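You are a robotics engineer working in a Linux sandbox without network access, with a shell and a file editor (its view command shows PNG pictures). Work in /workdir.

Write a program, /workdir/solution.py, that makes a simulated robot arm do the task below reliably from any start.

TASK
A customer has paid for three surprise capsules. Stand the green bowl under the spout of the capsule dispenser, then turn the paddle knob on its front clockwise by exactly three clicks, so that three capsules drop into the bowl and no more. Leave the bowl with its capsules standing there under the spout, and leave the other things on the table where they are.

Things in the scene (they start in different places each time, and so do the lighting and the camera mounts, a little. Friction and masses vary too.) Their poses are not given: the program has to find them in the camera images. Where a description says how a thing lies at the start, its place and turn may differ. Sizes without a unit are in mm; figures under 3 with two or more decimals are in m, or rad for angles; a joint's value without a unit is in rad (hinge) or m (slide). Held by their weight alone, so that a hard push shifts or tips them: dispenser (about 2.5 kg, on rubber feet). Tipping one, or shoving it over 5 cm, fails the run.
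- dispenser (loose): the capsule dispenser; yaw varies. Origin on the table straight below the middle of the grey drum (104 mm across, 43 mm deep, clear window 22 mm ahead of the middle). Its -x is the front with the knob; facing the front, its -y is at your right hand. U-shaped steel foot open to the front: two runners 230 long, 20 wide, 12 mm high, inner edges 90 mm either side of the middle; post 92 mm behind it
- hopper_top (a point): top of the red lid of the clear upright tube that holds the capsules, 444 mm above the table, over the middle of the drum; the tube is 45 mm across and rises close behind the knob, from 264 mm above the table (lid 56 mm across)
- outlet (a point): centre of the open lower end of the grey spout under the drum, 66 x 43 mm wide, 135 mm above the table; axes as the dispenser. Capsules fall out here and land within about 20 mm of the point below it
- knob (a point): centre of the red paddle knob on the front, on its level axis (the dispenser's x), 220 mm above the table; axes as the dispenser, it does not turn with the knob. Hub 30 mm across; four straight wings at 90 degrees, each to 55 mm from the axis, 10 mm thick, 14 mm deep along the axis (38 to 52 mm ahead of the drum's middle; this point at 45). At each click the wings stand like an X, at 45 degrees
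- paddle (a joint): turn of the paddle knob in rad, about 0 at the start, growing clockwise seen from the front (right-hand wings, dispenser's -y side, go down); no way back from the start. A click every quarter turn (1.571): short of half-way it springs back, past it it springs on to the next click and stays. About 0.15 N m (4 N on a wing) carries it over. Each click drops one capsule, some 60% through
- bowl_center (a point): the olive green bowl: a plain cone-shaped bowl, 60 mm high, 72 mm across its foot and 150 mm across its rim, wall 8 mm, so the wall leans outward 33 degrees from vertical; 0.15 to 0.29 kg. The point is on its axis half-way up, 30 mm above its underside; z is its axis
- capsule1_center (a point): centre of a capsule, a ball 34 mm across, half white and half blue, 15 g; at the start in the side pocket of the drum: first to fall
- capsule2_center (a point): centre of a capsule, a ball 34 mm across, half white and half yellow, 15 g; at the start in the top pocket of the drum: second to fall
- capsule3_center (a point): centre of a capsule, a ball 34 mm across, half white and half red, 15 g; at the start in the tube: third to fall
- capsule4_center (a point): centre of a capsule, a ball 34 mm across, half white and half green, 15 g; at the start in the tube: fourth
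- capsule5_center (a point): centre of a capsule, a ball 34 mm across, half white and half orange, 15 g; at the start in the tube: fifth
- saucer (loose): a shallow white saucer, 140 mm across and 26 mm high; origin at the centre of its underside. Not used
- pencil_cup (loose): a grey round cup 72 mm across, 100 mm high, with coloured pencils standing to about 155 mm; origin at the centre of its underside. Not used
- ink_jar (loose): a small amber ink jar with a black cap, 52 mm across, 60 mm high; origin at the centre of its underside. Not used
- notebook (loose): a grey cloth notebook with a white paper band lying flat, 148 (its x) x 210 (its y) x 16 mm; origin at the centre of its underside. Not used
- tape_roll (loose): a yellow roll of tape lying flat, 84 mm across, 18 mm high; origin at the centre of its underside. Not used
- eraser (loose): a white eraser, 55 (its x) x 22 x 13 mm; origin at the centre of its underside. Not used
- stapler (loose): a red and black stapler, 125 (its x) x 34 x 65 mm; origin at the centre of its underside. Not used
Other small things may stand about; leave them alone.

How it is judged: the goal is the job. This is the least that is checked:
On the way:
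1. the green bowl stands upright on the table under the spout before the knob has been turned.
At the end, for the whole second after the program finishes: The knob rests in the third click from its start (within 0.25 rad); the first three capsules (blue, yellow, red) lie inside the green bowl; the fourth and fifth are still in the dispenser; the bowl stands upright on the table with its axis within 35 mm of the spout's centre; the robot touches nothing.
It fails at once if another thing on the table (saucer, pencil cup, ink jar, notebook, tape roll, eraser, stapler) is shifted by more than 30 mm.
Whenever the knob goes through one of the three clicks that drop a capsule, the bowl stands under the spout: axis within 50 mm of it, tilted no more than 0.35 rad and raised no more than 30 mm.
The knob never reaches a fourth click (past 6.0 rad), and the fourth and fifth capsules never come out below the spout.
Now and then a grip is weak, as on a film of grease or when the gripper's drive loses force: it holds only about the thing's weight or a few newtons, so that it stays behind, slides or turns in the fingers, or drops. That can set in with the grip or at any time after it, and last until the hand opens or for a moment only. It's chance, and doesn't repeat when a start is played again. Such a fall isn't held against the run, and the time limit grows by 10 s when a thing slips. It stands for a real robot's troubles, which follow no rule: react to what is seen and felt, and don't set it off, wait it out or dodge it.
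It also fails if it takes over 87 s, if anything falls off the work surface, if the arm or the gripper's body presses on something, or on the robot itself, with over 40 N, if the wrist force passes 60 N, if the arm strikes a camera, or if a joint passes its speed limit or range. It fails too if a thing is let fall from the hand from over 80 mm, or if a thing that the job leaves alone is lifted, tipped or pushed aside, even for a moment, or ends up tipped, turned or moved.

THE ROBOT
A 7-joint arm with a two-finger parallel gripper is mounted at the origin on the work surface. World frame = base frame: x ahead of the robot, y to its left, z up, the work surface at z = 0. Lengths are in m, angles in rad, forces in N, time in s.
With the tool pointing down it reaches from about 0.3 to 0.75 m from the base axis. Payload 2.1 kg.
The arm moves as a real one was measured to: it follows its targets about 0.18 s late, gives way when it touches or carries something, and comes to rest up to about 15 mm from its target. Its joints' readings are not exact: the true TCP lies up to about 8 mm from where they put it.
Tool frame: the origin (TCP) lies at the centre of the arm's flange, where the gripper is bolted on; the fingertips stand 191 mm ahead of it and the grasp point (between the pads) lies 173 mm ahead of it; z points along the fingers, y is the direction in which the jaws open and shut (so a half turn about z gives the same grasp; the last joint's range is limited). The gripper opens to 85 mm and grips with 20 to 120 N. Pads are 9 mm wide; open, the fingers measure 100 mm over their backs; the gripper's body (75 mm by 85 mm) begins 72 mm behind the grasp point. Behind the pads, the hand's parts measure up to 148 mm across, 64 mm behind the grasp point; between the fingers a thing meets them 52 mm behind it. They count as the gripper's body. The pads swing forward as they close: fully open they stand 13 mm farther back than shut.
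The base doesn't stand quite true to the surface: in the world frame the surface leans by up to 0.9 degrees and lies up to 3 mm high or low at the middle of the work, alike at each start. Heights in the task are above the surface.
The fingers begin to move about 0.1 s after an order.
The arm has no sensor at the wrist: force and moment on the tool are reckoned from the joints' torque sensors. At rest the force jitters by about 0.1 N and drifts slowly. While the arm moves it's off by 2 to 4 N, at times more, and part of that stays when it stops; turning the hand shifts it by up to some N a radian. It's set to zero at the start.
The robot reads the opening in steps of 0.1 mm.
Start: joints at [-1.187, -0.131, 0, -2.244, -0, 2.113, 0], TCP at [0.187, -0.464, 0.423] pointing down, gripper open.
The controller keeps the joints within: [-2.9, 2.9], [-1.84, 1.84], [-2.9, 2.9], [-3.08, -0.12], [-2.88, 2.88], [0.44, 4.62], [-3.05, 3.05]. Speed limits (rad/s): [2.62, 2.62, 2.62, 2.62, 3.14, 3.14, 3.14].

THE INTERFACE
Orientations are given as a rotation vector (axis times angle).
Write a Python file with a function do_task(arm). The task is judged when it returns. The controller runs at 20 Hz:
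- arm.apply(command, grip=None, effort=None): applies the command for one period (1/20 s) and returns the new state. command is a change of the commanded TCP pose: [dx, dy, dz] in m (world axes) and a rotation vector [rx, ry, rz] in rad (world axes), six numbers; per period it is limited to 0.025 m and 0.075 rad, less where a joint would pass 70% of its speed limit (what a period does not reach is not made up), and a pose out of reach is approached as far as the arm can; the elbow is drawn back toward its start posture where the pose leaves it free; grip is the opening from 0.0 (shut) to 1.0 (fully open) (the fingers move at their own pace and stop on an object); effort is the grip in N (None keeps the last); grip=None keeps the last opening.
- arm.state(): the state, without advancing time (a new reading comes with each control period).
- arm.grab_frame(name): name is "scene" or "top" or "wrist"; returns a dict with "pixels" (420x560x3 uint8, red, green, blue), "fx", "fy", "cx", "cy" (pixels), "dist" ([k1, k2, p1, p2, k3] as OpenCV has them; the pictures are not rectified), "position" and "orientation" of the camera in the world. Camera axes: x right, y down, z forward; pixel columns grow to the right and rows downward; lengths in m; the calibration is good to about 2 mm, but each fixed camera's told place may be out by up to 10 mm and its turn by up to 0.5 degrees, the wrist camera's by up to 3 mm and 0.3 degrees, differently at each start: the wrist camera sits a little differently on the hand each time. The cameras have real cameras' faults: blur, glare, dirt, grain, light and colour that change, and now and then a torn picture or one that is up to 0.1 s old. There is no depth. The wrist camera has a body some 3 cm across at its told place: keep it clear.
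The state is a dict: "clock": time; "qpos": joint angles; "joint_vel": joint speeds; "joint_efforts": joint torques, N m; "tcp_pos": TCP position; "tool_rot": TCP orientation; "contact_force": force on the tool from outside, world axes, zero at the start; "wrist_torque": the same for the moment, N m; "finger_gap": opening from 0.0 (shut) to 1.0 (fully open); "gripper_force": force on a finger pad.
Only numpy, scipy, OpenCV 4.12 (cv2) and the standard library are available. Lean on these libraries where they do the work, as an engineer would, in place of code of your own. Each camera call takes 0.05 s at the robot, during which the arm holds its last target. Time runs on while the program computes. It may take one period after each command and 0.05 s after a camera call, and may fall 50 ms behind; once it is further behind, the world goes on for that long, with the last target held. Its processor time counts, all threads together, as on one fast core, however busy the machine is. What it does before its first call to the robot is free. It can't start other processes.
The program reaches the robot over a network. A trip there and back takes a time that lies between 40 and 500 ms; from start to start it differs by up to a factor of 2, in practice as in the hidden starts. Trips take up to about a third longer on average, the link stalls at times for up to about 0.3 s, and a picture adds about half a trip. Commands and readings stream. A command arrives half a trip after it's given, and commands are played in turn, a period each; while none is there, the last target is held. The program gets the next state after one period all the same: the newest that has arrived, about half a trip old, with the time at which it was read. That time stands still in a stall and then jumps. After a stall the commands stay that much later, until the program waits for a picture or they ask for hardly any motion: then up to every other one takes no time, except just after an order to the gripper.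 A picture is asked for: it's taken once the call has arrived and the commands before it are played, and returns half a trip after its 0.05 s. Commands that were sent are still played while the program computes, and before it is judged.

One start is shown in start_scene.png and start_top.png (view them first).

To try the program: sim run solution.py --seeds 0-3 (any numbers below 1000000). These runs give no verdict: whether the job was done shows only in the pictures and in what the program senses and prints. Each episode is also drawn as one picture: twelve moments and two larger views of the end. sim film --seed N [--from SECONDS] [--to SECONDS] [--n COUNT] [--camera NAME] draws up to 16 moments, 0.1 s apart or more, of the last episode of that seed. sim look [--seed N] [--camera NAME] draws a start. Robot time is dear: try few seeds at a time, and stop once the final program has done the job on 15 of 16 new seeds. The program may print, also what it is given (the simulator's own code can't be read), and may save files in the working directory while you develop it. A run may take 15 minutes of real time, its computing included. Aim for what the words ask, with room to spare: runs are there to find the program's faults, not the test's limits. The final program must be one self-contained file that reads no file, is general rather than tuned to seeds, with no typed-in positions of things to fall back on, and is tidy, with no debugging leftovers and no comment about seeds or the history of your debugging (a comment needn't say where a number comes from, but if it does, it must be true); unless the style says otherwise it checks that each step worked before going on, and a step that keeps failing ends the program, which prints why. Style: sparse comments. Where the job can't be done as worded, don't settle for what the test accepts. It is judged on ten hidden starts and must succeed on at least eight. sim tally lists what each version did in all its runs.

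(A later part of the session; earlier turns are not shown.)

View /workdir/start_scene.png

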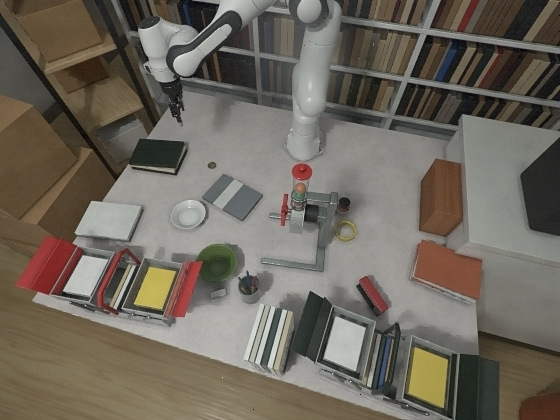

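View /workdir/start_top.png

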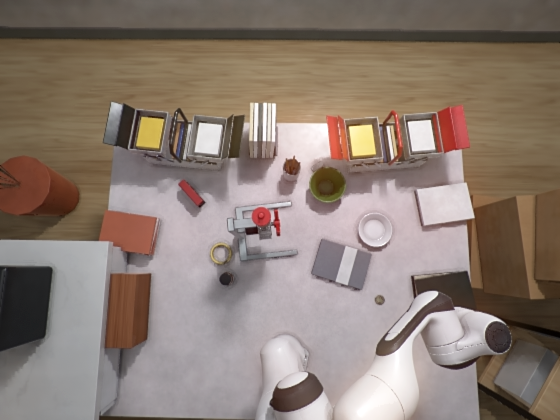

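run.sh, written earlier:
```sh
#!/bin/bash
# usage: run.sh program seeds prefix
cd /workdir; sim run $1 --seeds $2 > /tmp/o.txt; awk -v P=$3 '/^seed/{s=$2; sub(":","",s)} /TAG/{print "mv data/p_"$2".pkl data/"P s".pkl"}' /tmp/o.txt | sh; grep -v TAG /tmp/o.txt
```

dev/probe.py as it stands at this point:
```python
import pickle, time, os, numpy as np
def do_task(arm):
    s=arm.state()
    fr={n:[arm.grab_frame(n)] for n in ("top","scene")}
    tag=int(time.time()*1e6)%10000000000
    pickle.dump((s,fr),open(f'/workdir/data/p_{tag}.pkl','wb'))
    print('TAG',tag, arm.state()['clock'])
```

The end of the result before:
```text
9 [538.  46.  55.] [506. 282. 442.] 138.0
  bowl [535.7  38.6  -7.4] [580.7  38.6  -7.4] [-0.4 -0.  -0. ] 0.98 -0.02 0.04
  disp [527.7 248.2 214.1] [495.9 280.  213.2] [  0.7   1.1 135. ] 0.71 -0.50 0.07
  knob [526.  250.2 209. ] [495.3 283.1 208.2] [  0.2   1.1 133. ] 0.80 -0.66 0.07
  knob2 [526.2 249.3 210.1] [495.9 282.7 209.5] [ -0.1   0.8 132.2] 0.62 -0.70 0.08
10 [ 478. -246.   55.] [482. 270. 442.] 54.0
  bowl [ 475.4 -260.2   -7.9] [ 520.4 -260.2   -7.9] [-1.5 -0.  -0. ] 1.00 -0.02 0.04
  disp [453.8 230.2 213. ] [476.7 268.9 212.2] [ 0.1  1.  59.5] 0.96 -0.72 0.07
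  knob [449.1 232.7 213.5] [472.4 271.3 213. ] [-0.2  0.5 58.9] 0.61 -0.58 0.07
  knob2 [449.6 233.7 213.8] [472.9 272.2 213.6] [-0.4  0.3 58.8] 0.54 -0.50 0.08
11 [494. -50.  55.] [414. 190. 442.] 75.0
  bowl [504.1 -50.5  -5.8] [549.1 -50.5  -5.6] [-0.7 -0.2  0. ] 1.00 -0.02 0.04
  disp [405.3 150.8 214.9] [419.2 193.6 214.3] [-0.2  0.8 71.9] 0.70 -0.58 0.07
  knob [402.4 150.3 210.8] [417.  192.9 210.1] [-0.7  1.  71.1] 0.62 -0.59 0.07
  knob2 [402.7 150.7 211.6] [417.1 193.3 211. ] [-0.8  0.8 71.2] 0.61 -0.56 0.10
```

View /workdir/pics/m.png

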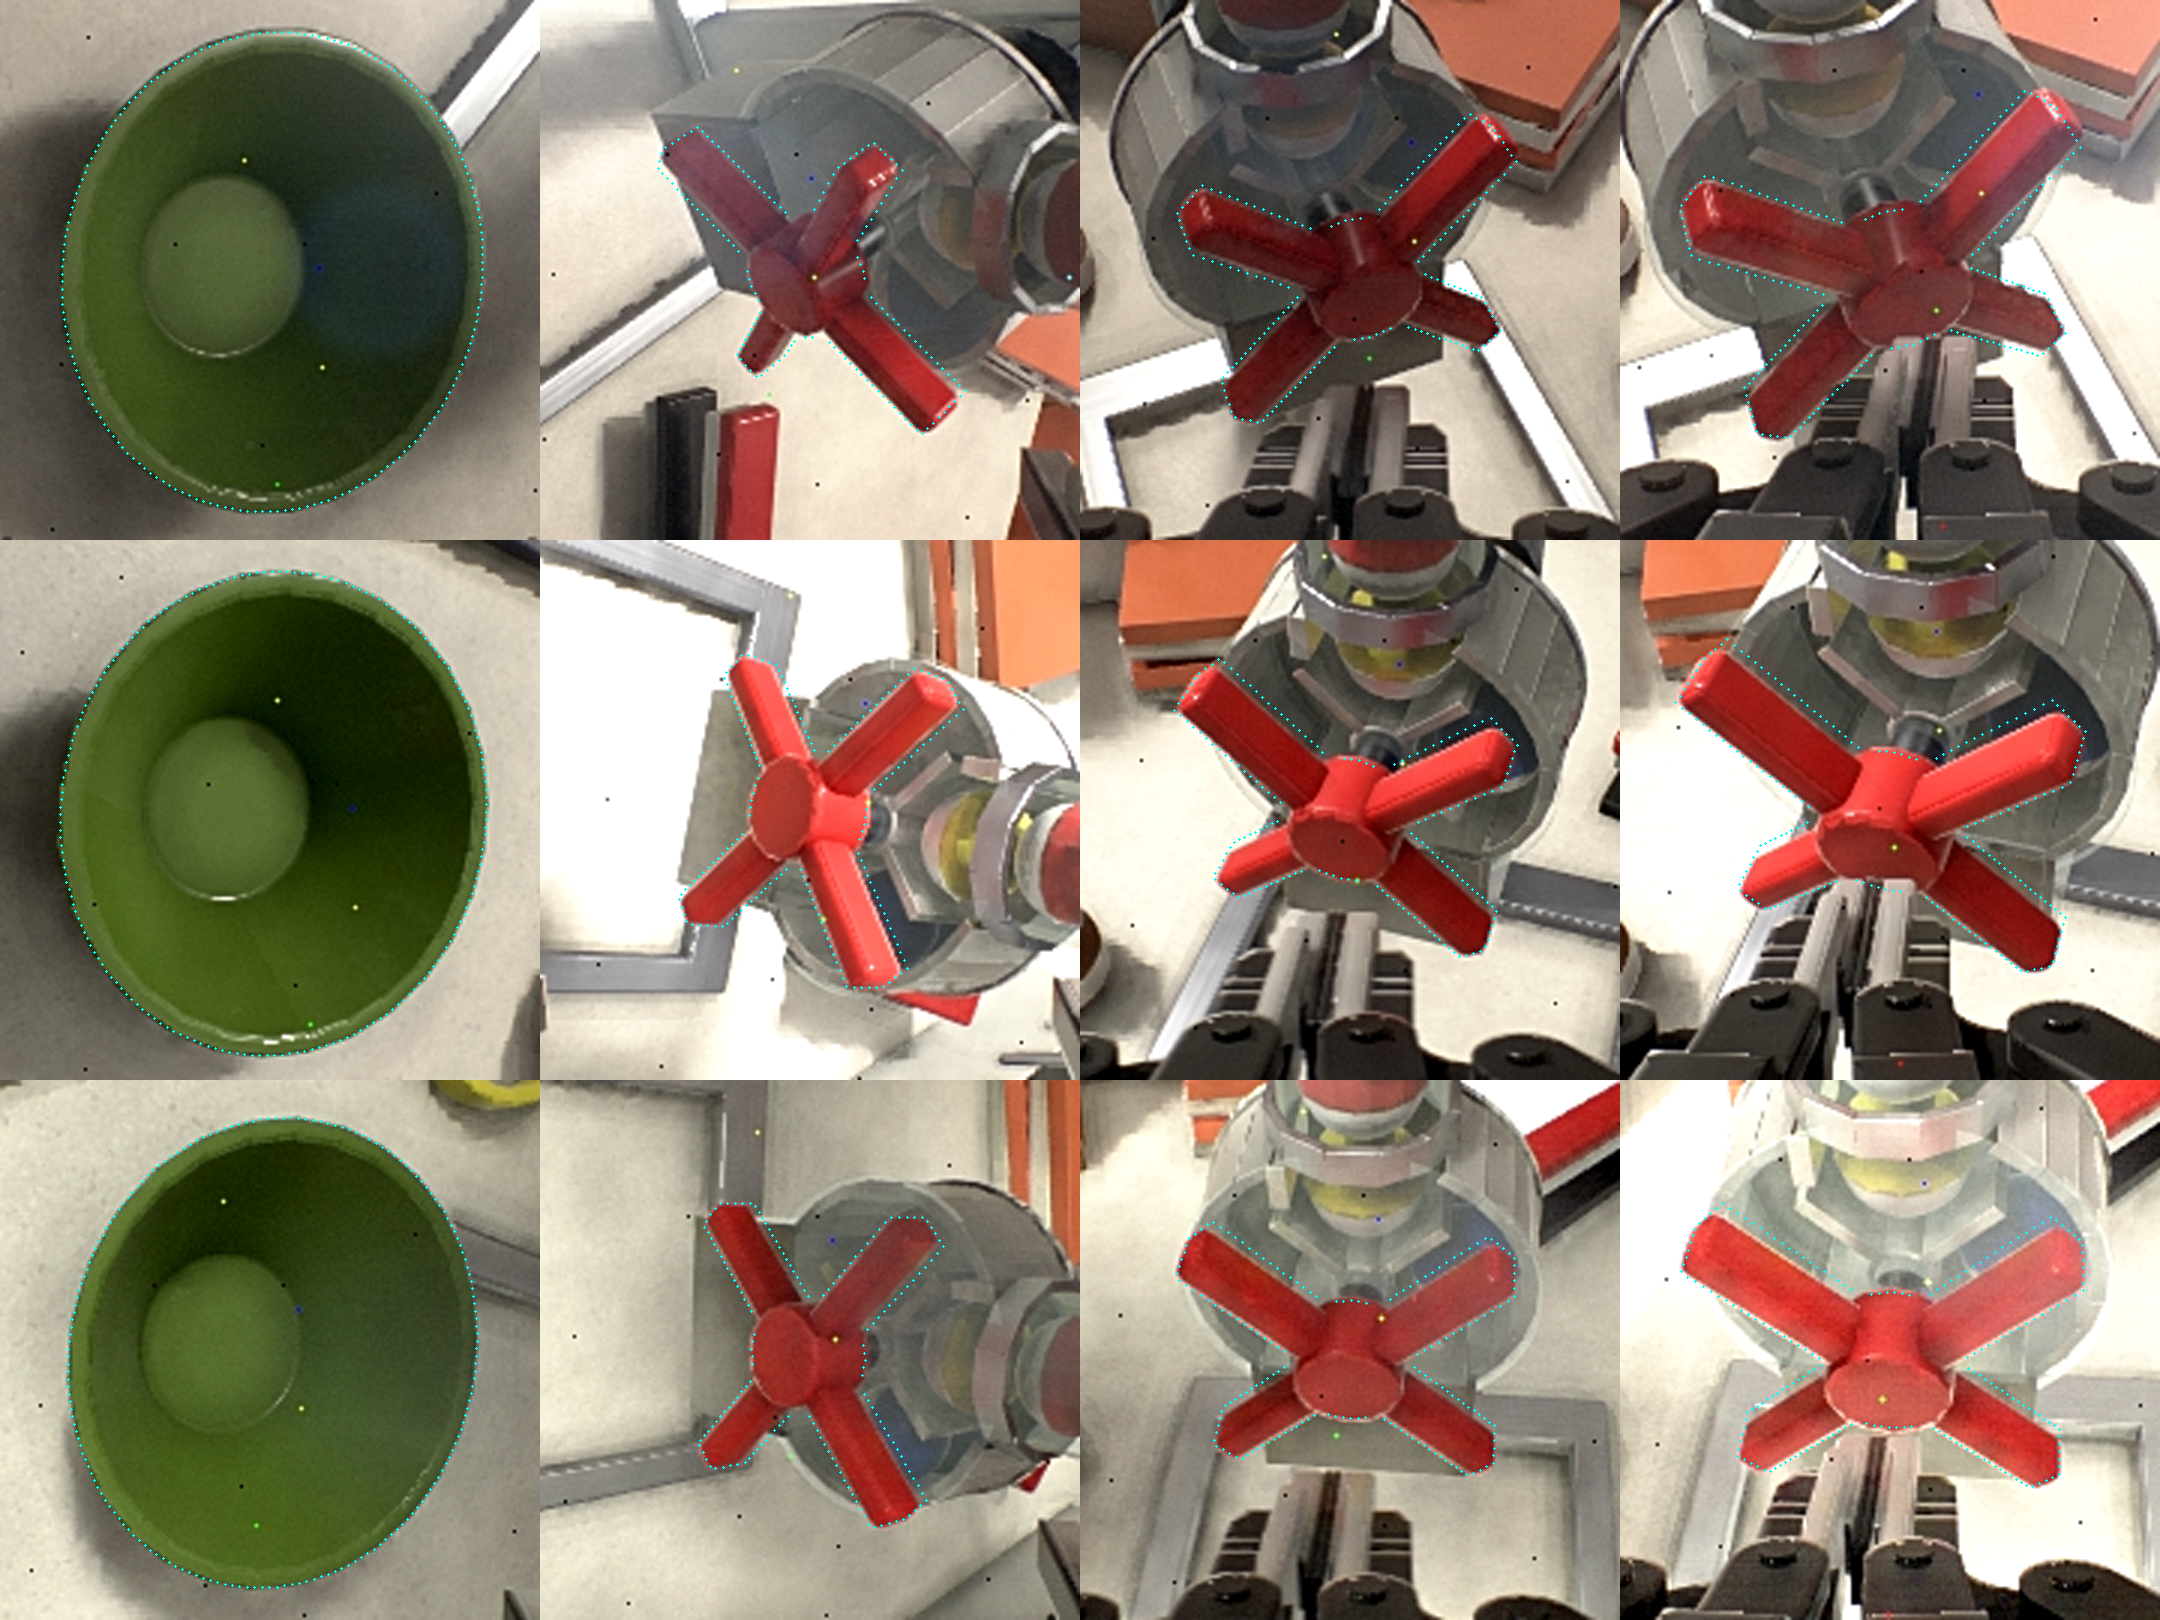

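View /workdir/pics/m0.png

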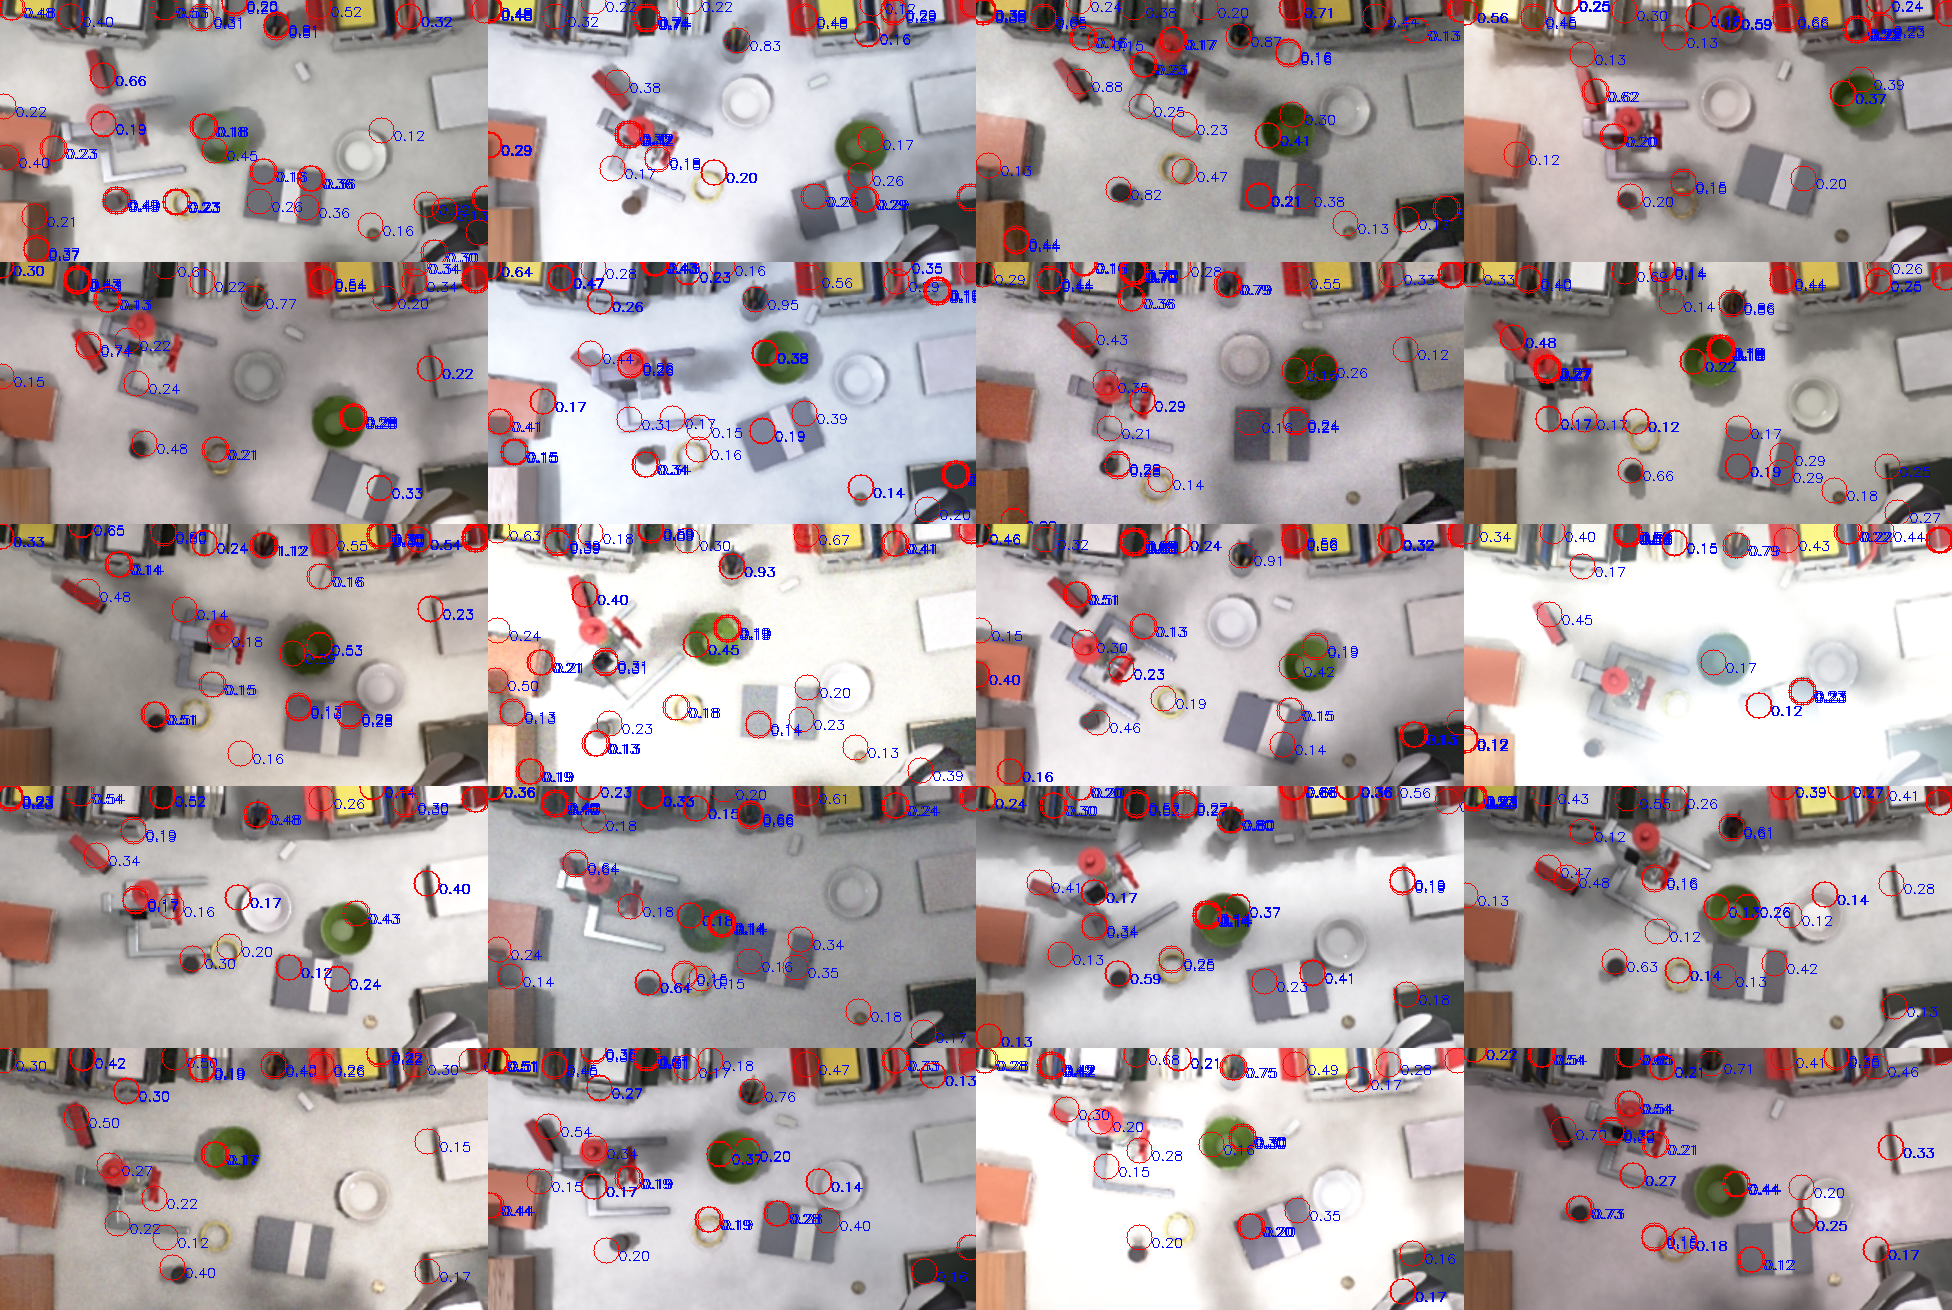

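```bash
cd /workdir; cat > solution.py <<'E'
"""Stand the green bowl under the capsule dispenser and turn its knob by three clicks."""
from collections import deque

import cv2
import numpy as np
from scipy.spatial.transform import Rotation

DT = 0.05
UP = np.array([0.0, 0.0, 1.0])
SHOULDER = np.array([0.0, 0.0, 0.333])
GRASP_AHEAD, TIP_AHEAD, WRIST_BEHIND = 0.173, 0.018, 0.28
FULL_GAP = 0.085

LID_Z, LID_RADIUS = 0.442, 0.028
KNOB_AT = np.array([-0.045, 0.0, 0.220])
RIM_RADIUS, WALL_LEAN = 0.075, np.radians(33)
PINCH_RADIUS, PINCH_Z = 0.061, 0.044
CAPSULE_RADIUS = 0.017
CLICKS = 3

JAW_GAP, GRIP_FORCE = 0.036, 70.0
CARRY_HEIGHT, GATE = 0.048, 0.11
WATCH_TILT, STROKE_TILT = np.radians(45), np.radians(62)
STROKE_RADIUS, TIP_INSIDE, TIP_OUTSIDE = 0.039, 0.007, -0.035


class Failure(Exception):
    pass


def turn(rotvec):
    return Rotation.from_rotvec(rotvec).as_matrix()


def rotvec(R):
    return Rotation.from_matrix(R).as_rotvec()


def heading(angle):
    return np.stack([np.cos(angle), np.sin(angle), np.zeros_like(angle)], -1)


def wrap(angle):
    return (angle + np.pi) % (2 * np.pi) - np.pi


def lean(axis):
    """The shortest rotation from the vertical to this axis."""
    return Rotation.align_vectors([axis], [UP])[0].as_matrix()


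def tilt_of(R):
    return np.arccos(np.clip(R[2, 2], -1, 1))


def hand(azimuth, tilt, roll=0.0):
    """Fingers pointing along the azimuth, tilted from straight down; camera on top at no roll."""
    return turn(UP * azimuth) @ turn([0, -tilt, 0]) @ np.diag([-1.0, 1, -1]) @ turn(UP * roll)


def circle(radius, z, n):
    return radius * heading(np.linspace(0, 2 * np.pi, n, endpoint=False)) + UP * z


def box(xs, ys, zs):
    return np.array([[x, y, z] for x in xs for y in ys for z in zs])


# Shapes are lists of convex parts, each given by its corners.
BOWL = [np.vstack([circle(RIM_RADIUS, 0.058, 48), circle(0.036, 0, 32)])]
WING = np.vstack([box((-0.007, 0.007), (-0.002, 0.002), (-0.052, 0.052)),
                  box((-0.004, 0.004), (-0.005, 0.005), (-0.052, 0.052)),
                  box((-0.004, 0.004), (-0.002, 0.002), (-0.055, 0.055))])
HUB = np.vstack([circle(0.015, z, 16) for z in (-0.011, 0.011)])[:, ::-1]
KNOB = [WING @ turn([a, 0, 0]) for a in (np.pi / 4, -np.pi / 4)] + [HUB]
DISPENSER_HEAD = np.vstack([box((-0.024, 0.024), (-0.036, 0.036), (0.133,)),
                            box((-0.054, 0.024), (-0.052, 0.052), (0.175, 0.27))])
GRIPPER = np.vstack([box((-0.006, 0.04), (-0.03, 0.03), (0.02,)),
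                     box((-0.02, 0.04), (-0.076, 0.076), (-0.05, -0.09))])


# ---------------------------------------------------------------- vision

def sample(image, uv):
    grid = np.asarray(uv, np.float32)
    return cv2.remap(image, grid, None, cv2.INTER_LINEAR, borderMode=cv2.BORDER_REPLICATE)


def hull(uv):
    return cv2.convexHull(uv.astype(np.float32), returnPoints=False).ravel()


def inside(polygon, uv, margin):
    edge = np.roll(polygon, -1, 0) - polygon
    normal = np.c_[edge[:, 1], -edge[:, 0]] / np.linalg.norm(edge, axis=1)[:, None]
    return (((uv[:, None] - polygon) * normal).sum(-1) < margin).all(1)


class View:
    """A picture with its calibration and its colour maps."""

    def __init__(self, frame):
        self.pos = np.array(frame["position"], float)
        self.R = turn(frame["orientation"])
        self.focal = np.array([frame["fx"], frame["fy"]])
        self.centre = np.array([frame["cx"], frame["cy"]])
        self.dist = np.array(frame["dist"], float)
        image = cv2.GaussianBlur(cv2.medianBlur(frame["pixels"], 3).astype(np.float32), (0, 0), 0.7)
        self.size = np.array(image.shape[1::-1])
        pixels = image[::6, ::6].reshape(-1, 3)
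        light = pixels.mean(1)
        grey = (pixels.max(1) < 250) & (np.ptp(pixels, axis=1) < 0.3 * light) & (light > 90)
        if grey.sum() > 100:
            cast = np.median(pixels[grey] / light[grey, None], 0)
            image = np.where(image > 250, image, image / cast).astype(np.float32)
        self.image = image
        r, g, b = cv2.split(image)
        self.light = (r + g + b) / 3 + 20
        self.red = r - np.maximum(g, b)
        self.green = np.maximum(np.minimum(g - (r + b) / 2, 2 * (g - r)), 0)

    def project(self, points):
        q = (points - self.pos) @ self.R
        depth = np.maximum(q[..., 2], 1e-3)
        x, y = q[..., 0] / depth, q[..., 1] / depth
        r2 = np.minimum(x * x + y * y, 1.6)
        k1, k2, p1, p2, k3 = self.dist
        radial = 1 + r2 * (k1 + r2 * (k2 + r2 * k3))
        u = x * radial + 2 * p1 * x * y + p2 * (r2 + 2 * x * x)
        v = y * radial + 2 * p2 * x * y + p1 * (r2 + 2 * y * y)
        return np.stack([u, v], -1) * self.focal + self.centre

    def mask(self, parts):
        mask = np.zeros(self.size[::-1], np.uint8)
        for part in parts:
            uv = self.project(part)
            cv2.fillConvexPoly(mask, np.round(uv[hull(uv)]).astype(np.int32), 1)
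        return mask

    def centre_on(self, colour, shape, p, R, reach):
        """Shift a shape across the line of sight to where the colour matches it best."""
        mask = self.mask([part @ R.T + p for part in shape])[::2, ::2]
        if not mask.any():
            return p
        band = cv2.dilate(mask, np.ones((9, 9))) - mask
        n = reach // 2
        image = cv2.copyMakeBorder((colour / self.light)[::2, ::2], n, n, n, n, cv2.BORDER_CONSTANT)
        template = (mask / mask.sum() - band / band.sum()).astype(np.float32)
        best = cv2.minMaxLoc(cv2.matchTemplate(image, template, cv2.TM_CCORR))[3]
        shift = 2 * (np.array(best) - n) / self.focal * ((p - self.pos) @ self.R[:, 2])
        return p + self.R[:, :2] @ shift

    def outline(self, shape, p, R, hidden):
        """Visible silhouette points of a shape, in its own frame, and their image normals."""
        corners = [self.project(part @ R.T + p) for part in shape]
        hulls = [hull(uv) for uv in corners]
        points, normals = [], []
        for k, (part, uv, h) in enumerate(zip(shape, corners, hulls)):
            h = np.r_[h, h[0]]
            edge = np.diff(uv[h], axis=0)
            length = np.linalg.norm(edge, axis=1)
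            run = np.r_[0, np.cumsum(length)]
            t = np.linspace(0, run[-1], int(np.clip(run[-1] / 2.5, 20, 200)), endpoint=False)
            i = np.searchsorted(run, t, "right") - 1
            along = ((t - run[i]) / length[i])[:, None]
            pts = part[h[i]] * (1 - along) + part[h[i + 1]] * along
            at = self.project(pts @ R.T + p)
            seen = (at > 4).all(1) & (at < self.size - 5).all(1)
            for polygon in hidden + [corners[j][hulls[j]] for j in range(len(shape)) if j != k]:
                seen &= ~inside(polygon, at, 2)
            points.append(pts[seen])
            normals.append((np.c_[edge[i, 1], -edge[i, 0]] / length[i, None])[seen])
        return np.vstack(points), np.vstack(normals)

    def fit(self, colour, shape, p0, R0, sigma, hidden=(), reaches=(16, 10, 6, 3, 3)):
        """Fit a silhouette to a colour's edges; returns the pose and the share of it that matches."""
        hidden = [uv[hull(uv)] for uv in map(self.project, hidden)]
        sigma = np.r_[sigma, 0.3]
        x = np.zeros(7)  # shift, turn, and the edges' bias in pixels

        def pose(x):
            return p0 + x[:3], turn(x[3:6]) @ R0

        def pixels(x):
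            p, R = pose(x)
            return self.project(points @ R.T + p) + x[6] * normals

        for reach in reaches:
            points, normals = self.outline(shape, *pose(x), hidden)
            if len(points) < 25:
                return p0, R0, 0.0
            uv = pixels(x)
            t = np.arange(-reach - 1, reach + 1.1, 0.5)
            profile = sample(colour, uv[:, None] + t[:, None] * normals[:, None])
            drop, t = profile[:, :-4] - profile[:, 4:], t[2:-2]
            best = (drop * (1 - 0.3 * (t / reach) ** 2)).argmax(1)
            edges = uv + t[best, None] * normals
            strength = drop.max(1)
            weight = np.clip(strength / max(0.5 * np.percentile(strength, 70), 4), 0, 1)
            for _ in range(4):
                uv = pixels(x)
                miss = ((uv - edges) * normals).sum(1)
                J = np.stack([((pixels(x + d) - uv) * normals).sum(1) for d in np.eye(7) * 1e-5], 1) / 1e-5
                w = weight ** 2 / (1 + (miss / max(reach / 4, 0.8)) ** 2) / 4
                x = x - np.linalg.solve(J.T @ (J * w[:, None]) + np.diag(sigma ** -2.0),
                                        J.T @ (w * miss) + x / sigma ** 2)
        return *pose(x), np.mean((np.abs(miss) < 1.8) & (weight > 0.4))


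class Survey:
    """Rough places of things, from the two fixed cameras."""
    CELL = 0.004
    GRID = np.stack(np.meshgrid(np.arange(0.15, 0.85, CELL), np.arange(-0.65, 0.65, CELL), [0.0],
                                indexing="ij"), -1)[:, :, 0]

    def __init__(self, arm):
        self.views = [View(arm.grab_frame(name)) for name in ("top", "scene")]

    def plan(self, view, image, z):
        return sample(image, view.project(self.GRID + UP * z))

    def disc(self, colour, z, radius, band):
        n = int((radius + band) / self.CELL) + 3
        distance = np.hypot(*np.mgrid[-n:n + 1, -n:n + 1]) * self.CELL
        core = distance < 0.9 * radius
        around = (distance > 1.1 * radius) & (distance < 1.1 * radius + band)
        kernel = core / core.sum() - around / around.sum()
        score = 1.0
        for view in self.views:
            contrast = cv2.filter2D(self.plan(view, getattr(view, colour) / view.light, z), -1, kernel)
            score = score * (np.maximum(cv2.dilate(contrast, np.ones((3, 3))), 0) + 0.01)
        score = np.sqrt(cv2.GaussianBlur(score, (0, 0), 1))
        return self.GRID[np.unravel_index(score.argmax(), score.shape)].copy(), score.max()

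    def bowl(self):
        place, score = self.disc("green", 0.055, 0.072, 0.02)
        return place if score > 0.04 else None

    def dispenser(self):
        place, score = self.disc("red", LID_Z, LID_RADIUS, 0.012)
        if score < 0.15:
            return None
        cross = np.array([KNOB_AT + [0, a, s * a] for a in np.linspace(-0.035, 0.035, 11) for s in (1, -1)])
        yaws = np.radians(np.arange(0, 360, 3))
        points = np.array([cross @ turn(UP * yaw).T for yaw in yaws]) + place
        redness = sum(sample(v.red / v.light, v.project(points)).mean(1) for v in self.views)
        return place, wrap(yaws[redness.argmax()])

    def tall_things(self):
        """Places and weights of dark spots on which both cameras agree well above the table."""
        offsets = np.round(circle(0.06 / self.CELL, 0, 12)[:, :2]).astype(int)
        score = 1.0
        for view in self.views:
            light = self.plan(view, np.log(view.image.min(2) + 20), 0.09)
            around = np.sort([np.roll(cv2.blur(light, (5, 5)), o, (0, 1)) for o in offsets], 0)[3]
            contrast = around - cv2.GaussianBlur(light, (0, 0), 3.5)
            score = score * np.maximum(cv2.dilate(contrast, np.ones((3, 3))), 0)
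        score = cv2.GaussianBlur(np.sqrt(score), (3, 3), 0)
        peaks = (score == cv2.dilate(score, np.ones((15, 15)))) & (score > 0.35)
        return self.GRID[peaks], np.clip((score[peaks] - 0.35) / 0.2, 0, 1) ** 2


# ---------------------------------------------------------------- motion

class Robot:
    """Moves the grasp point, with integral feedback against the joints' friction and sag."""

    def __init__(self, arm):
        self.arm = arm
        self.state = arm.state()
        self.p, self.R = self.pose()
        self.sent = (np.array(self.state["tcp_pos"]), self.R)
        self.trim = np.zeros(6)
        self.history = deque([(self.p, self.R)] * 10, maxlen=10)
        self.grip = 1.0

    def pose(self):
        R = turn(self.state["tool_rot"])
        return self.state["tcp_pos"] + GRASP_AHEAD * R[:, 2], R

    @property
    def gap(self):
        return self.state["finger_gap"] * FULL_GAP

    @property
    def force(self):
        return np.array(self.state["contact_force"])

    def step(self, p, R, feedback=True):
        self.p, self.R = p, R
        aim_R = turn(self.trim[3:]) @ R
        aim_p = p + self.trim[:3] - GRASP_AHEAD * aim_R[:, 2]
        shift, spin = aim_p - self.sent[0], rotvec(aim_R @ self.sent[1].T)
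        shift *= 0.024 / max(np.linalg.norm(shift), 0.024)
        spin *= 0.07 / max(np.linalg.norm(spin), 0.07)
        self.sent = (self.sent[0] + shift, turn(spin) @ self.sent[1])
        clock = self.state["clock"]
        self.state = self.arm.apply(np.r_[shift, spin], self.grip, GRIP_FORCE)
        self.history.append((p, R))
        if feedback and self.state["clock"] > clock:
            # The delay varies, so compare with the nearest of the targets that may be due.
            now_p, now_R = self.pose()
            errors = [np.r_[q - now_p, rotvec(Q @ now_R.T)] for q, Q in list(self.history)[:6]]
            error = min(errors, key=lambda e: np.linalg.norm(e[:3]) + 0.15 * np.linalg.norm(e[3:]))
            self.trim[:3] += DT * 2.2 * np.clip(error[:3], -0.007, 0.007)
            self.trim[3:] += DT * 1.2 * np.clip(error[3:], -0.03, 0.03)
            self.trim = np.clip(self.trim, *np.outer([-1, 1], [0.03] * 3 + [0.08] * 3))

    def follow(self, path, seconds, stop=None, feedback=True):
        """Run along path(0..1), easing in and out. False if stop() cut it short."""
        n = int(np.ceil(seconds / DT))
        for u in np.arange(1, n + 1) / n:
            self.step(*path(u * u * (3 - 2 * u)), feedback)
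            if stop and stop():
                return False
        return True

    def move(self, p, R=None, speed=0.2, arch=0.0, stop=None, feedback=True):
        p0, R0 = self.p, self.R
        spin = np.zeros(3) if R is None else rotvec(R @ R0.T)
        distance, angle = np.linalg.norm(p - p0), np.linalg.norm(spin)
        seconds = max(distance / speed, angle / 0.75, np.sqrt(6 * (distance + 0.17 * angle) / 0.9), 0.2)
        return self.follow(lambda u: (p0 + u * (p - p0) + UP * arch * 4 * u * (1 - u), turn(spin * u) @ R0),
                           seconds, stop, feedback)

    def hold(self, seconds, feedback=False):
        for _ in range(round(seconds / DT)):
            self.step(self.p, self.R, feedback)

    def settle(self, tolerance, patience=1.5):
        self.hold(0.25, True)
        for _ in range(round(patience / DT)):
            if np.linalg.norm(self.pose()[0] - self.p) < tolerance:
                break
            self.step(self.p, self.R)

    def set_gap(self, gap):
        self.grip = gap / FULL_GAP

    def wait_for_fingers(self):
        gaps = deque(maxlen=4)
        self.hold(0.3)
        for _ in range(40):
            clock = self.state["clock"]
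            self.hold(DT)
            if self.state["clock"] > clock:
                gaps.append(self.gap)
            if len(gaps) == 4 and np.ptp(gaps) < 0.0004:
                break

    def pushed(self, limit):
        """A stop condition: the force has changed by more than the limit."""
        start = self.force
        return lambda: np.linalg.norm(self.force - start) > limit

    def look(self):
        """A wrist picture at rest, and the part of space that the gripper hides in it."""
        self.hold(0.25)
        for _ in range(20):
            if np.abs(self.state["joint_vel"]).max() < 0.04:
                break
            self.hold(DT)
        view = View(self.arm.grab_frame("wrist"))
        self.hold(DT)
        p, R = self.pose()
        return view, GRIPPER @ R.T + p


# ---------------------------------------------------------------- the job

def strain(wrist):
    """How far a wrist position lies outside the range in which the arm is at ease."""
    reach = np.linalg.norm(wrist - SHOULDER, axis=-1)
    return np.maximum(0.36 - reach, 0) + np.maximum(reach - 0.72, 0)


def pinch(place, R, azimuth):
    """The hand's pose on the bowl's wall, fingers along the wall and pointing to the azimuth."""
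    R = lean(R[:, 2])
    return (place + R @ (UP * PINCH_Z - PINCH_RADIUS * heading(azimuth)),
            R @ hand(azimuth, WALL_LEAN, -np.pi / 2))


def curve(start, end, bend, u):
    side = np.cross(UP, end - start)
    return start + u * (end - start) + 4 * u * (1 - u) * bend * side


class Job:
    def __init__(self, arm):
        self.arm = arm
        self.robot = Robot(arm)

    def run(self):
        bowl = self.survey()
        self.watch(arch=0.03)
        self.place_bowl(bowl)
        self.dispense()

    def say(self, text):
        print(f"{self.robot.state['clock']:5.1f} s  {text}")

    def survey(self):
        for _ in range(4):
            survey = Survey(self.arm)
            bowl, dispenser = survey.bowl(), survey.dispenser()
            if bowl is not None and dispenser is not None:
                break
        else:
            raise Failure("the fixed cameras do not show both the bowl and the dispenser")
        self.origin, self.yaw = dispenser
        places, weights = survey.tall_things()
        other = ((np.linalg.norm(places - bowl, axis=1) > 0.095)
                 & (np.linalg.norm(places - self.origin, axis=1) > 0.12))
        self.obstacles = places[other], weights[other]
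        options = self.yaw + np.radians(np.arange(-15, 36, 2.5))
        cost = 0.1 * np.abs(options - self.yaw)
        for back in (0.30, 0.35):
            cost += strain(self.origin + UP * 0.38 - back * heading(options))
        self.knob_azimuth = options[cost.argmin()]
        return bowl

    def in_world(self, points):
        return points @ turn(UP * self.yaw).T + self.origin

    def watch(self, arch=0.0):
        """Go to where the wrist camera sees both the knob and the bowl under it, and locate the knob."""
        R = hand(self.knob_azimuth, WATCH_TILT)
        knob = self.in_world(KNOB_AT)
        self.robot.move(knob - 0.09 * heading(self.knob_azimuth) - UP * 0.012, R, speed=0.25, arch=arch)
        self.robot.set_gap(0)
        for _ in range(4):
            view, gripper = self.robot.look()
            R = turn(UP * self.yaw)
            p = view.centre_on(view.red, KNOB, knob, R, 70)
            p, R, match = view.fit(view.red, KNOB, p, R, [0.02] * 3 + [0.03, 0.03, 0.12], [gripper])
            if match > 0.55 and np.linalg.norm(p - knob) < 0.05:
                break
        else:
            raise Failure("the wrist camera does not show the knob resting in a click")
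        self.yaw += wrap(np.arctan2(R[1, 0], R[0, 0]) - self.yaw)
        self.origin = p - turn(UP * self.yaw) @ KNOB_AT
        self.say(f"knob {np.round(p*1000,1)} yaw {np.degrees(self.yaw):.1f} match {match:.2f} az {np.degrees(self.knob_azimuth):.0f}")
        return view, gripper

    # ------------------------------------------------------------ the bowl

    def is_near(self, place):
        return np.linalg.norm((place - self.origin)[:2]) < GATE + 0.03

    def gate(self):
        return self.in_world(np.array([-GATE, 0, CARRY_HEIGHT]))

    def plan_carry(self, place):
        """Choose the hand's azimuth at both ends and the bend of the way between them."""
        near = self.is_near(place)
        last = self.yaw + np.radians(np.arange(-20, 21, 5.0))
        first = last if near else self.yaw + np.radians(np.arange(-120, 61, 10.0))
        first, last, bend = [a.ravel() for a in np.meshgrid(first, last, np.linspace(-0.3, 0.3, 7))]
        u = np.linspace(0, 1, 9)[:, None]
        centres = curve(place, self.origin if near else self.gate(), bend[:, None], u[..., None])
        back = -heading(first + u * (last - first))
        wrists = centres + back * (PINCH_RADIUS + WRIST_BEHIND * np.sin(WALL_LEAN)) + UP * 0.28
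        cost = 0.1 * np.abs(last - self.yaw) + 0.03 * np.abs(first - last) + 0.1 * np.abs(bend)
        cost += 2 * strain(wrists).max(0) + 2 * strain(wrists[0] + 0.08 * back[0] + UP * 0.12)
        cost += 2 * strain(wrists[-1] - centres[-1] + self.origin)
        places, weights = self.obstacles
        for offset, room in ((0.0, 0.15), (0.15, 0.12)):
            distance = np.linalg.norm(((centres + offset * back)[:, :, None] - places)[..., :2], axis=-1)
            cost += 5 * (np.maximum(room - distance, 0) * weights).mean(0).sum(-1) * 3
        best = cost.argmin()
        self.say(f"plan {np.degrees([first[best], last[best]]).round()} bend {bend[best]:.1f} cost {cost[best]:.2f}")
        return first[best], last[best], bend[best]

    def find_bowl(self, guess, azimuth):
        for attempt in range(4):
            p, R = pinch(guess, np.eye(3), azimuth)
            goal = p - 0.15 * R[:, 2] + 0.025 * R[:, 0]
            self.robot.move(goal, R, arch=0.12 * np.linalg.norm((goal - self.robot.p)[:2]))
            self.robot.set_gap(JAW_GAP)
            view, gripper = self.robot.look()
            p = view.centre_on(view.green, BOWL, guess, np.eye(3), 140)
            p, R, match = view.fit(view.green, BOWL, p, np.eye(3), [0.03] * 3 + [0.2, 0.2, 0.01],
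                                   [gripper, self.in_world(DISPENSER_HEAD)], (24, 16, 10, 6, 3, 3))
            self.say(f"bowl {np.round(p*1000,1)} tilt {np.degrees(tilt_of(R)):.1f} match {match:.2f}")
            if match > 0.6 and np.linalg.norm(p - guess) < 0.06:
                return p, R
            if match > 0.6:
                guess = np.r_[p[:2], self.origin[2]]
            elif attempt:
                rough = Survey(self.arm).bowl()
                guess = guess if rough is None else rough
        raise Failure("the wrist camera does not show the bowl standing on the table")

    def held_bowl(self, held):
        """The bowl's pose in the hand's frame, or None if it no longer sits as it was gripped."""
        for _ in range(2):
            view, gripper = self.robot.look()
            p, R = self.robot.pose()
            place, Q, match = view.fit(view.green, BOWL, p + R @ held[0], R @ held[1],
                                       [0.008] * 3 + [0.12, 0.12, 0.01], [gripper], (24, 16, 10, 6, 3, 3))
            now = R.T @ (place - p), R.T @ Q
            self.say(f"held {np.round((now[0]-held[0])*1000,1)} z {place[2]:.3f} tilt {np.degrees(tilt_of(Q)):.1f} {np.degrees(tilt_of(held[1].T @ now[1])):.1f} match {match:.2f} gap {self.robot.gap:.4f} {self.robot.state['gripper_force']:.0f}")
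            if (match > 0.55 and np.linalg.norm(now[0] - held[0]) < 0.018
                    and tilt_of(held[1].T @ now[1]) < 0.2):
                return now
        return None

    def carry(self, place, R, first, last, bend):
        """Take the bowl to the spout and let go of it, there or where it slipped."""
        robot = self.robot
        grasp, grasp_R = pinch(place, R, first)
        held = grasp_R.T @ (place - grasp), grasp_R.T @ R

        def hand_for(centre, azimuth):
            Q = hand(azimuth, WALL_LEAN, -np.pi / 2)
            Q = lean(Q @ held[1][:, 2]).T @ Q
            return centre - Q @ held[0], Q

        def slipping():
            return abs(robot.gap - gripped) > 0.003

        robot.move(grasp - 0.05 * grasp_R[:, 2], grasp_R)
        robot.settle(0.004, 0.8)
        if not robot.move(grasp, speed=0.06, stop=robot.pushed(14)):
            return "the fingers met something on the way to the wall"
        robot.settle(0.003, 0.6)
        robot.set_gap(0)
        robot.wait_for_fingers()
        gripped = robot.gap
        self.say(f"gripped {gripped:.4f}")
        if not 0.004 < gripped < 0.016:
            return "the fingers did not close on the wall"

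        near = self.is_near(place)
        start = np.r_[place[:2], self.origin[2] + (0.025 if near else CARRY_HEIGHT)]
        if not robot.move(*hand_for(start, first), speed=0.07, stop=slipping):
            return "the bowl slipped as it was lifted"
        held = self.held_bowl(held)
        if held is None:
            return "the bowl slipped as it was lifted"
        if not near:
            robot.move(*hand_for(start, first))
            gate = self.gate()
            seconds = max(np.linalg.norm(gate - start) / 0.13, abs(last - first) / 0.45, 1.2)
            if not robot.follow(lambda u: hand_for(curve(start, gate, bend, u), first + u * (last - first)),
                                seconds, slipping):
                return "the bowl slipped on the way"
            held = self.held_bowl(held)
            if held is None:
                return "the bowl slipped on the way"
        pushed = robot.pushed(12)
        if not robot.move(*hand_for(self.origin + UP * 0.018, last), speed=0.07, arch=0 if near else 0.008,
                          stop=lambda: slipping() or pushed()):
            return "the bowl slipped or met something under the spout"
        robot.settle(0.003, 0.8)
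        robot.move(hand_for(self.origin - UP * 0.002, last)[0], speed=0.03, stop=robot.pushed(8))
        robot.hold(0.3)
        return None

    def release(self):
        robot = self.robot
        robot.set_gap(JAW_GAP)
        robot.wait_for_fingers()
        robot.move(robot.p - 0.065 * robot.R[:, 2], speed=0.09)

    def put_down(self):
        """After a slip, lower the hand until the bowl stands or the fingers are near the table."""
        robot = self.robot
        robot.hold(0.2)
        if 0.004 < robot.gap < JAW_GAP - 0.005:
            robot.move(np.r_[robot.p[:2], self.origin[2] + PINCH_Z + 0.003], speed=0.04, stop=robot.pushed(6))

    def place_bowl(self, guess):
        guess = np.r_[guess[:2], self.origin[2]]
        azimuth = self.plan_carry(guess)[0]
        for attempt in range(5):
            place, R = self.find_bowl(guess, azimuth)
            miss = np.linalg.norm((place - self.origin)[:2])
            if miss < 0.016 and tilt_of(R) < 0.12:
                self.say(f"the bowl stands {miss * 1000:.0f} mm from the spout's axis")
                self.bowl = place
                return
            if attempt == 4:
                break
            trouble = self.carry(place, R, *self.plan_carry(place))
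            if trouble:
                self.say(trouble)
                self.put_down()
            self.release()
            fingers = self.robot.R[:, 2]
            azimuth = np.arctan2(fingers[1], fingers[0])
            guess = self.robot.p + 0.065 * fingers + PINCH_RADIUS * heading(azimuth)
            guess[2] = self.origin[2]
        raise Failure("the bowl could not be stood under the spout")

    # ------------------------------------------------------------ the knob

    def stroke(self):
        """Put the shut fingertips between the upper wings and sweep the right one down."""
        robot = self.robot
        R = hand(self.knob_azimuth, STROKE_TILT)
        top, end = np.radians(88), np.radians(-14)

        def at(depth, angle):
            tip = KNOB_AT + [depth, -STROKE_RADIUS * np.cos(angle), STROKE_RADIUS * np.sin(angle)]
            return self.in_world(tip) - TIP_AHEAD * R[:, 2]

        robot.move(at(TIP_OUTSIDE, top), R)
        robot.settle(0.003, 0.8)
        if robot.move(at(TIP_INSIDE, top), speed=0.05, stop=robot.pushed(7)):
            robot.settle(0.003, 0.6)
            robot.look()
            pushed = robot.pushed(14)
            mid = np.radians(36)
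            robot.follow(lambda u: (at(TIP_INSIDE, top + u * (mid - top)), R), 0.9, pushed)
            robot.look()
            robot.follow(lambda u: (at(TIP_INSIDE, mid + u * (end - mid)), R), 0.9, pushed)
            robot.look()
        robot.move(robot.p - (TIP_INSIDE - TIP_OUTSIDE) * heading(self.yaw), speed=0.08)

    def dispense(self):
        self.watch()
        for _ in range(CLICKS):
            self.stroke()
            self.watch()


def do_task(arm):
    try:
        Job(arm).run()
    except Failure as failure:
        print(f"Stopped: {failure}.")
E
cat > dev/rec.py <<'E'

import pickle as _pk, time as _tm, traceback as _tb
_orig=do_task
_LOG=[];_FR=[]
_st=Robot.step
def _step(self,p,R,feedback=True):
    _st(self,p,R,feedback); _LOG.append((p,R,self.trim.copy(),self.state,self.grip))
Robot.step=_step
class _Rec:
    def __init__(s,a): s.a=a
    def __getattr__(s,n): return getattr(s.a,n)
    def grab_frame(s,n):
        f=s.a.grab_frame(n); _FR.append((n,f,s.a.state(),len(_LOG))); return f
def do_task(arm):
    _LOG.clear();_FR.clear()
    try: _orig(_Rec(arm))
    except Exception: print(_tb.format_exc())
    finally:
        tag=int(_tm.time()*1e6)%10000000000
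        _pk.dump((_FR,_LOG),open(f'/workdir/data/p_{tag}.pkl','wb')); print('TAG',tag)
E
cat > dev/go.sh <<'E'
#!/bin/bash
cd /workdir; cat solution.py dev/rec.py > dev/full.py; dev/run.sh dev/full.py $1 r
E
chmod +x dev/go.sh
cat > dev/t1.py <<'E'
import sys,pickle,time; sys.path.insert(0,'/workdir')
from solution import *
class A:
    def __init__(s,k): s.st,s.fr=pickle.load(open(f'/workdir/data/s{k}.pkl','rb'))
    def state(s): return s.st
    def grab_frame(s,n): return s.fr[n][0]
for k in range(20):
    a=A(k); t=time.time(); j=Job(a); b=j.survey(); S=Survey(a)
    o,w=j.obstacles; m=(o[:,0]<.81)&(abs(o[:,1])<.2)&(w>.2)
    print(k,b[:2].round(2),j.origin[:2].round(2),np.degrees([j.yaw,j.knob_azimuth]).round(),'%.2f %.2f'%(S.disc("green", 0.055, 0.072, 0.02)[1],S.disc("red", LID_Z, LID_RADIUS, 0.012)[1]),np.c_[o[m,:2],w[m]].round(2).tolist(),end=' '); j.plan_carry(b)
print(time.time()-t)
E
python3 dev/t1.py
```

```text
0 [0.47 0.05] [0.48 0.29] [96. 96.] 0.23 0.46 [[0.77, -0.09, 1.0]]   0.0 s  plan [96. 96.] bend 0.0 cost 0.00
1 [ 0.47 -0.37] [0.47 0.18] [63. 68.] 0.30 0.45 [[0.74, -0.02, 1.0]]   0.0 s  plan [63. 68.] bend 0.0 cost 0.01
2 [ 0.5  -0.19] [0.62 0.12] [66. 66.] 0.37 0.82 [[0.39, 0.09, 0.2], [0.75, -0.05, 1.0]]   0.0 s  plan [66. 66.] bend 0.0 cost 0.00
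3 [ 0.59 -0.41] [0.49 0.17] [90. 90.] 0.36 0.71 [[0.79, -0.06, 1.0]]   0.0 s  plan [40. 90.] bend 0.0 cost 0.03
4 [ 0.42 -0.27] [0.59 0.21] [75. 75.] 0.32 0.69 [[0.75, -0.03, 1.0]]   0.0 s  plan [75. 75.] bend 0.0 cost 0.00
5 [ 0.6  -0.15] [0.53 0.2 ] [90. 90.] 0.35 0.72 [[0.75, -0.07, 1.0]]   0.0 s  plan [80. 90.] bend 0.0 cost 0.01
6 [ 0.56 -0.25] [0.48 0.23] [78. 78.] 0.27 0.50 [[0.79, -0.03, 1.0]]   0.0 s  plan [68. 78.] bend 0.0 cost 0.01
7 [ 0.59 -0.01] [0.52 0.33] [90. 90.] 0.28 0.71 [[0.73, -0.07, 1.0]]   0.0 s  plan [90. 90.] bend 0.0 cost 0.00
8 [ 0.52 -0.18] [0.53 0.06] [84. 84.] 0.26 0.57 [[0.79, -0.06, 1.0]]   0.0 s  plan [84. 84.] bend 0.0 cost 0.00
9 [0.54 0.05] [0.51 0.28] [138. 128.] 0.35 0.67 [[0.73, -0.0, 1.0]]   0.0 s  plan [118. 118.] bend 0.3 cost 0.09
10 [ 0.48 -0.25] [0.48 0.27] [54. 69.] 0.35 0.58 [[0.76, -0.06, 1.0]]   0.0 s  plan [74. 74.] bend 0.0 cost 0.04
11 [ 0.49 -0.05] [0.41 0.19] [75. 78.] 0.12 0.52 [[0.79, -0.08, 1.0]]   0.0 s  plan [75. 80.] bend 0.0 cost 0.01
12 [ 0.47 -0.29] [0.51 0.2 ] [87. 87.] 0.25 0.57 [[0.77, -0.04, 0.54]]   0.0 s  plan [77. 87.] bend 0.0 cost 0.01
13 [0.47 0.06] [0.54 0.27] [78. 78.] 0.23 0.62 [[0.77, -0.05, 1.0]]   0.0 s  plan [78. 78.] bend 0.0 cost 0.00
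14 [ 0.49 -0.02] [0.58 0.26] [108. 108.] 0.30 0.76 [[0.75, -0.04, 1.0]]   0.0 s  plan [108. 103.] bend 0.0 cost 0.02
15 [ 0.52 -0.07] [0.62 0.13] [60. 60.] 0.26 0.71 [[0.37, -0.18, 0.22], [0.73, -0.07, 1.0]]   0.0 s  plan [80. 60.] bend 0.0 cost 0.01
16 [0.58 0.04] [0.49 0.26] [78. 78.] 0.18 0.45 []   0.0 s  plan [78. 78.] bend 0.0 cost 0.00
17 [ 0.57 -0.01] [0.53 0.28] [81. 81.] 0.34 0.52 [[0.73, -0.06, 1.0]]   0.0 s  plan [81. 81.] bend 0.0 cost 0.00
18 [ 0.61 -0.03] [0.59 0.22] [78. 78.] 0.28 0.40 [[0.79, -0.04, 1.0]]   0.0 s  plan [78. 78.] bend 0.0 cost 0.00
19 [ 0.46 -0.04] [0.59 0.16] [75. 75.] 0.32 0.80 [[0.81, -0.01, 1.0]]   0.0 s  plan [75. 75.] bend 0.0 cost 0.00
0.233659029006958
```

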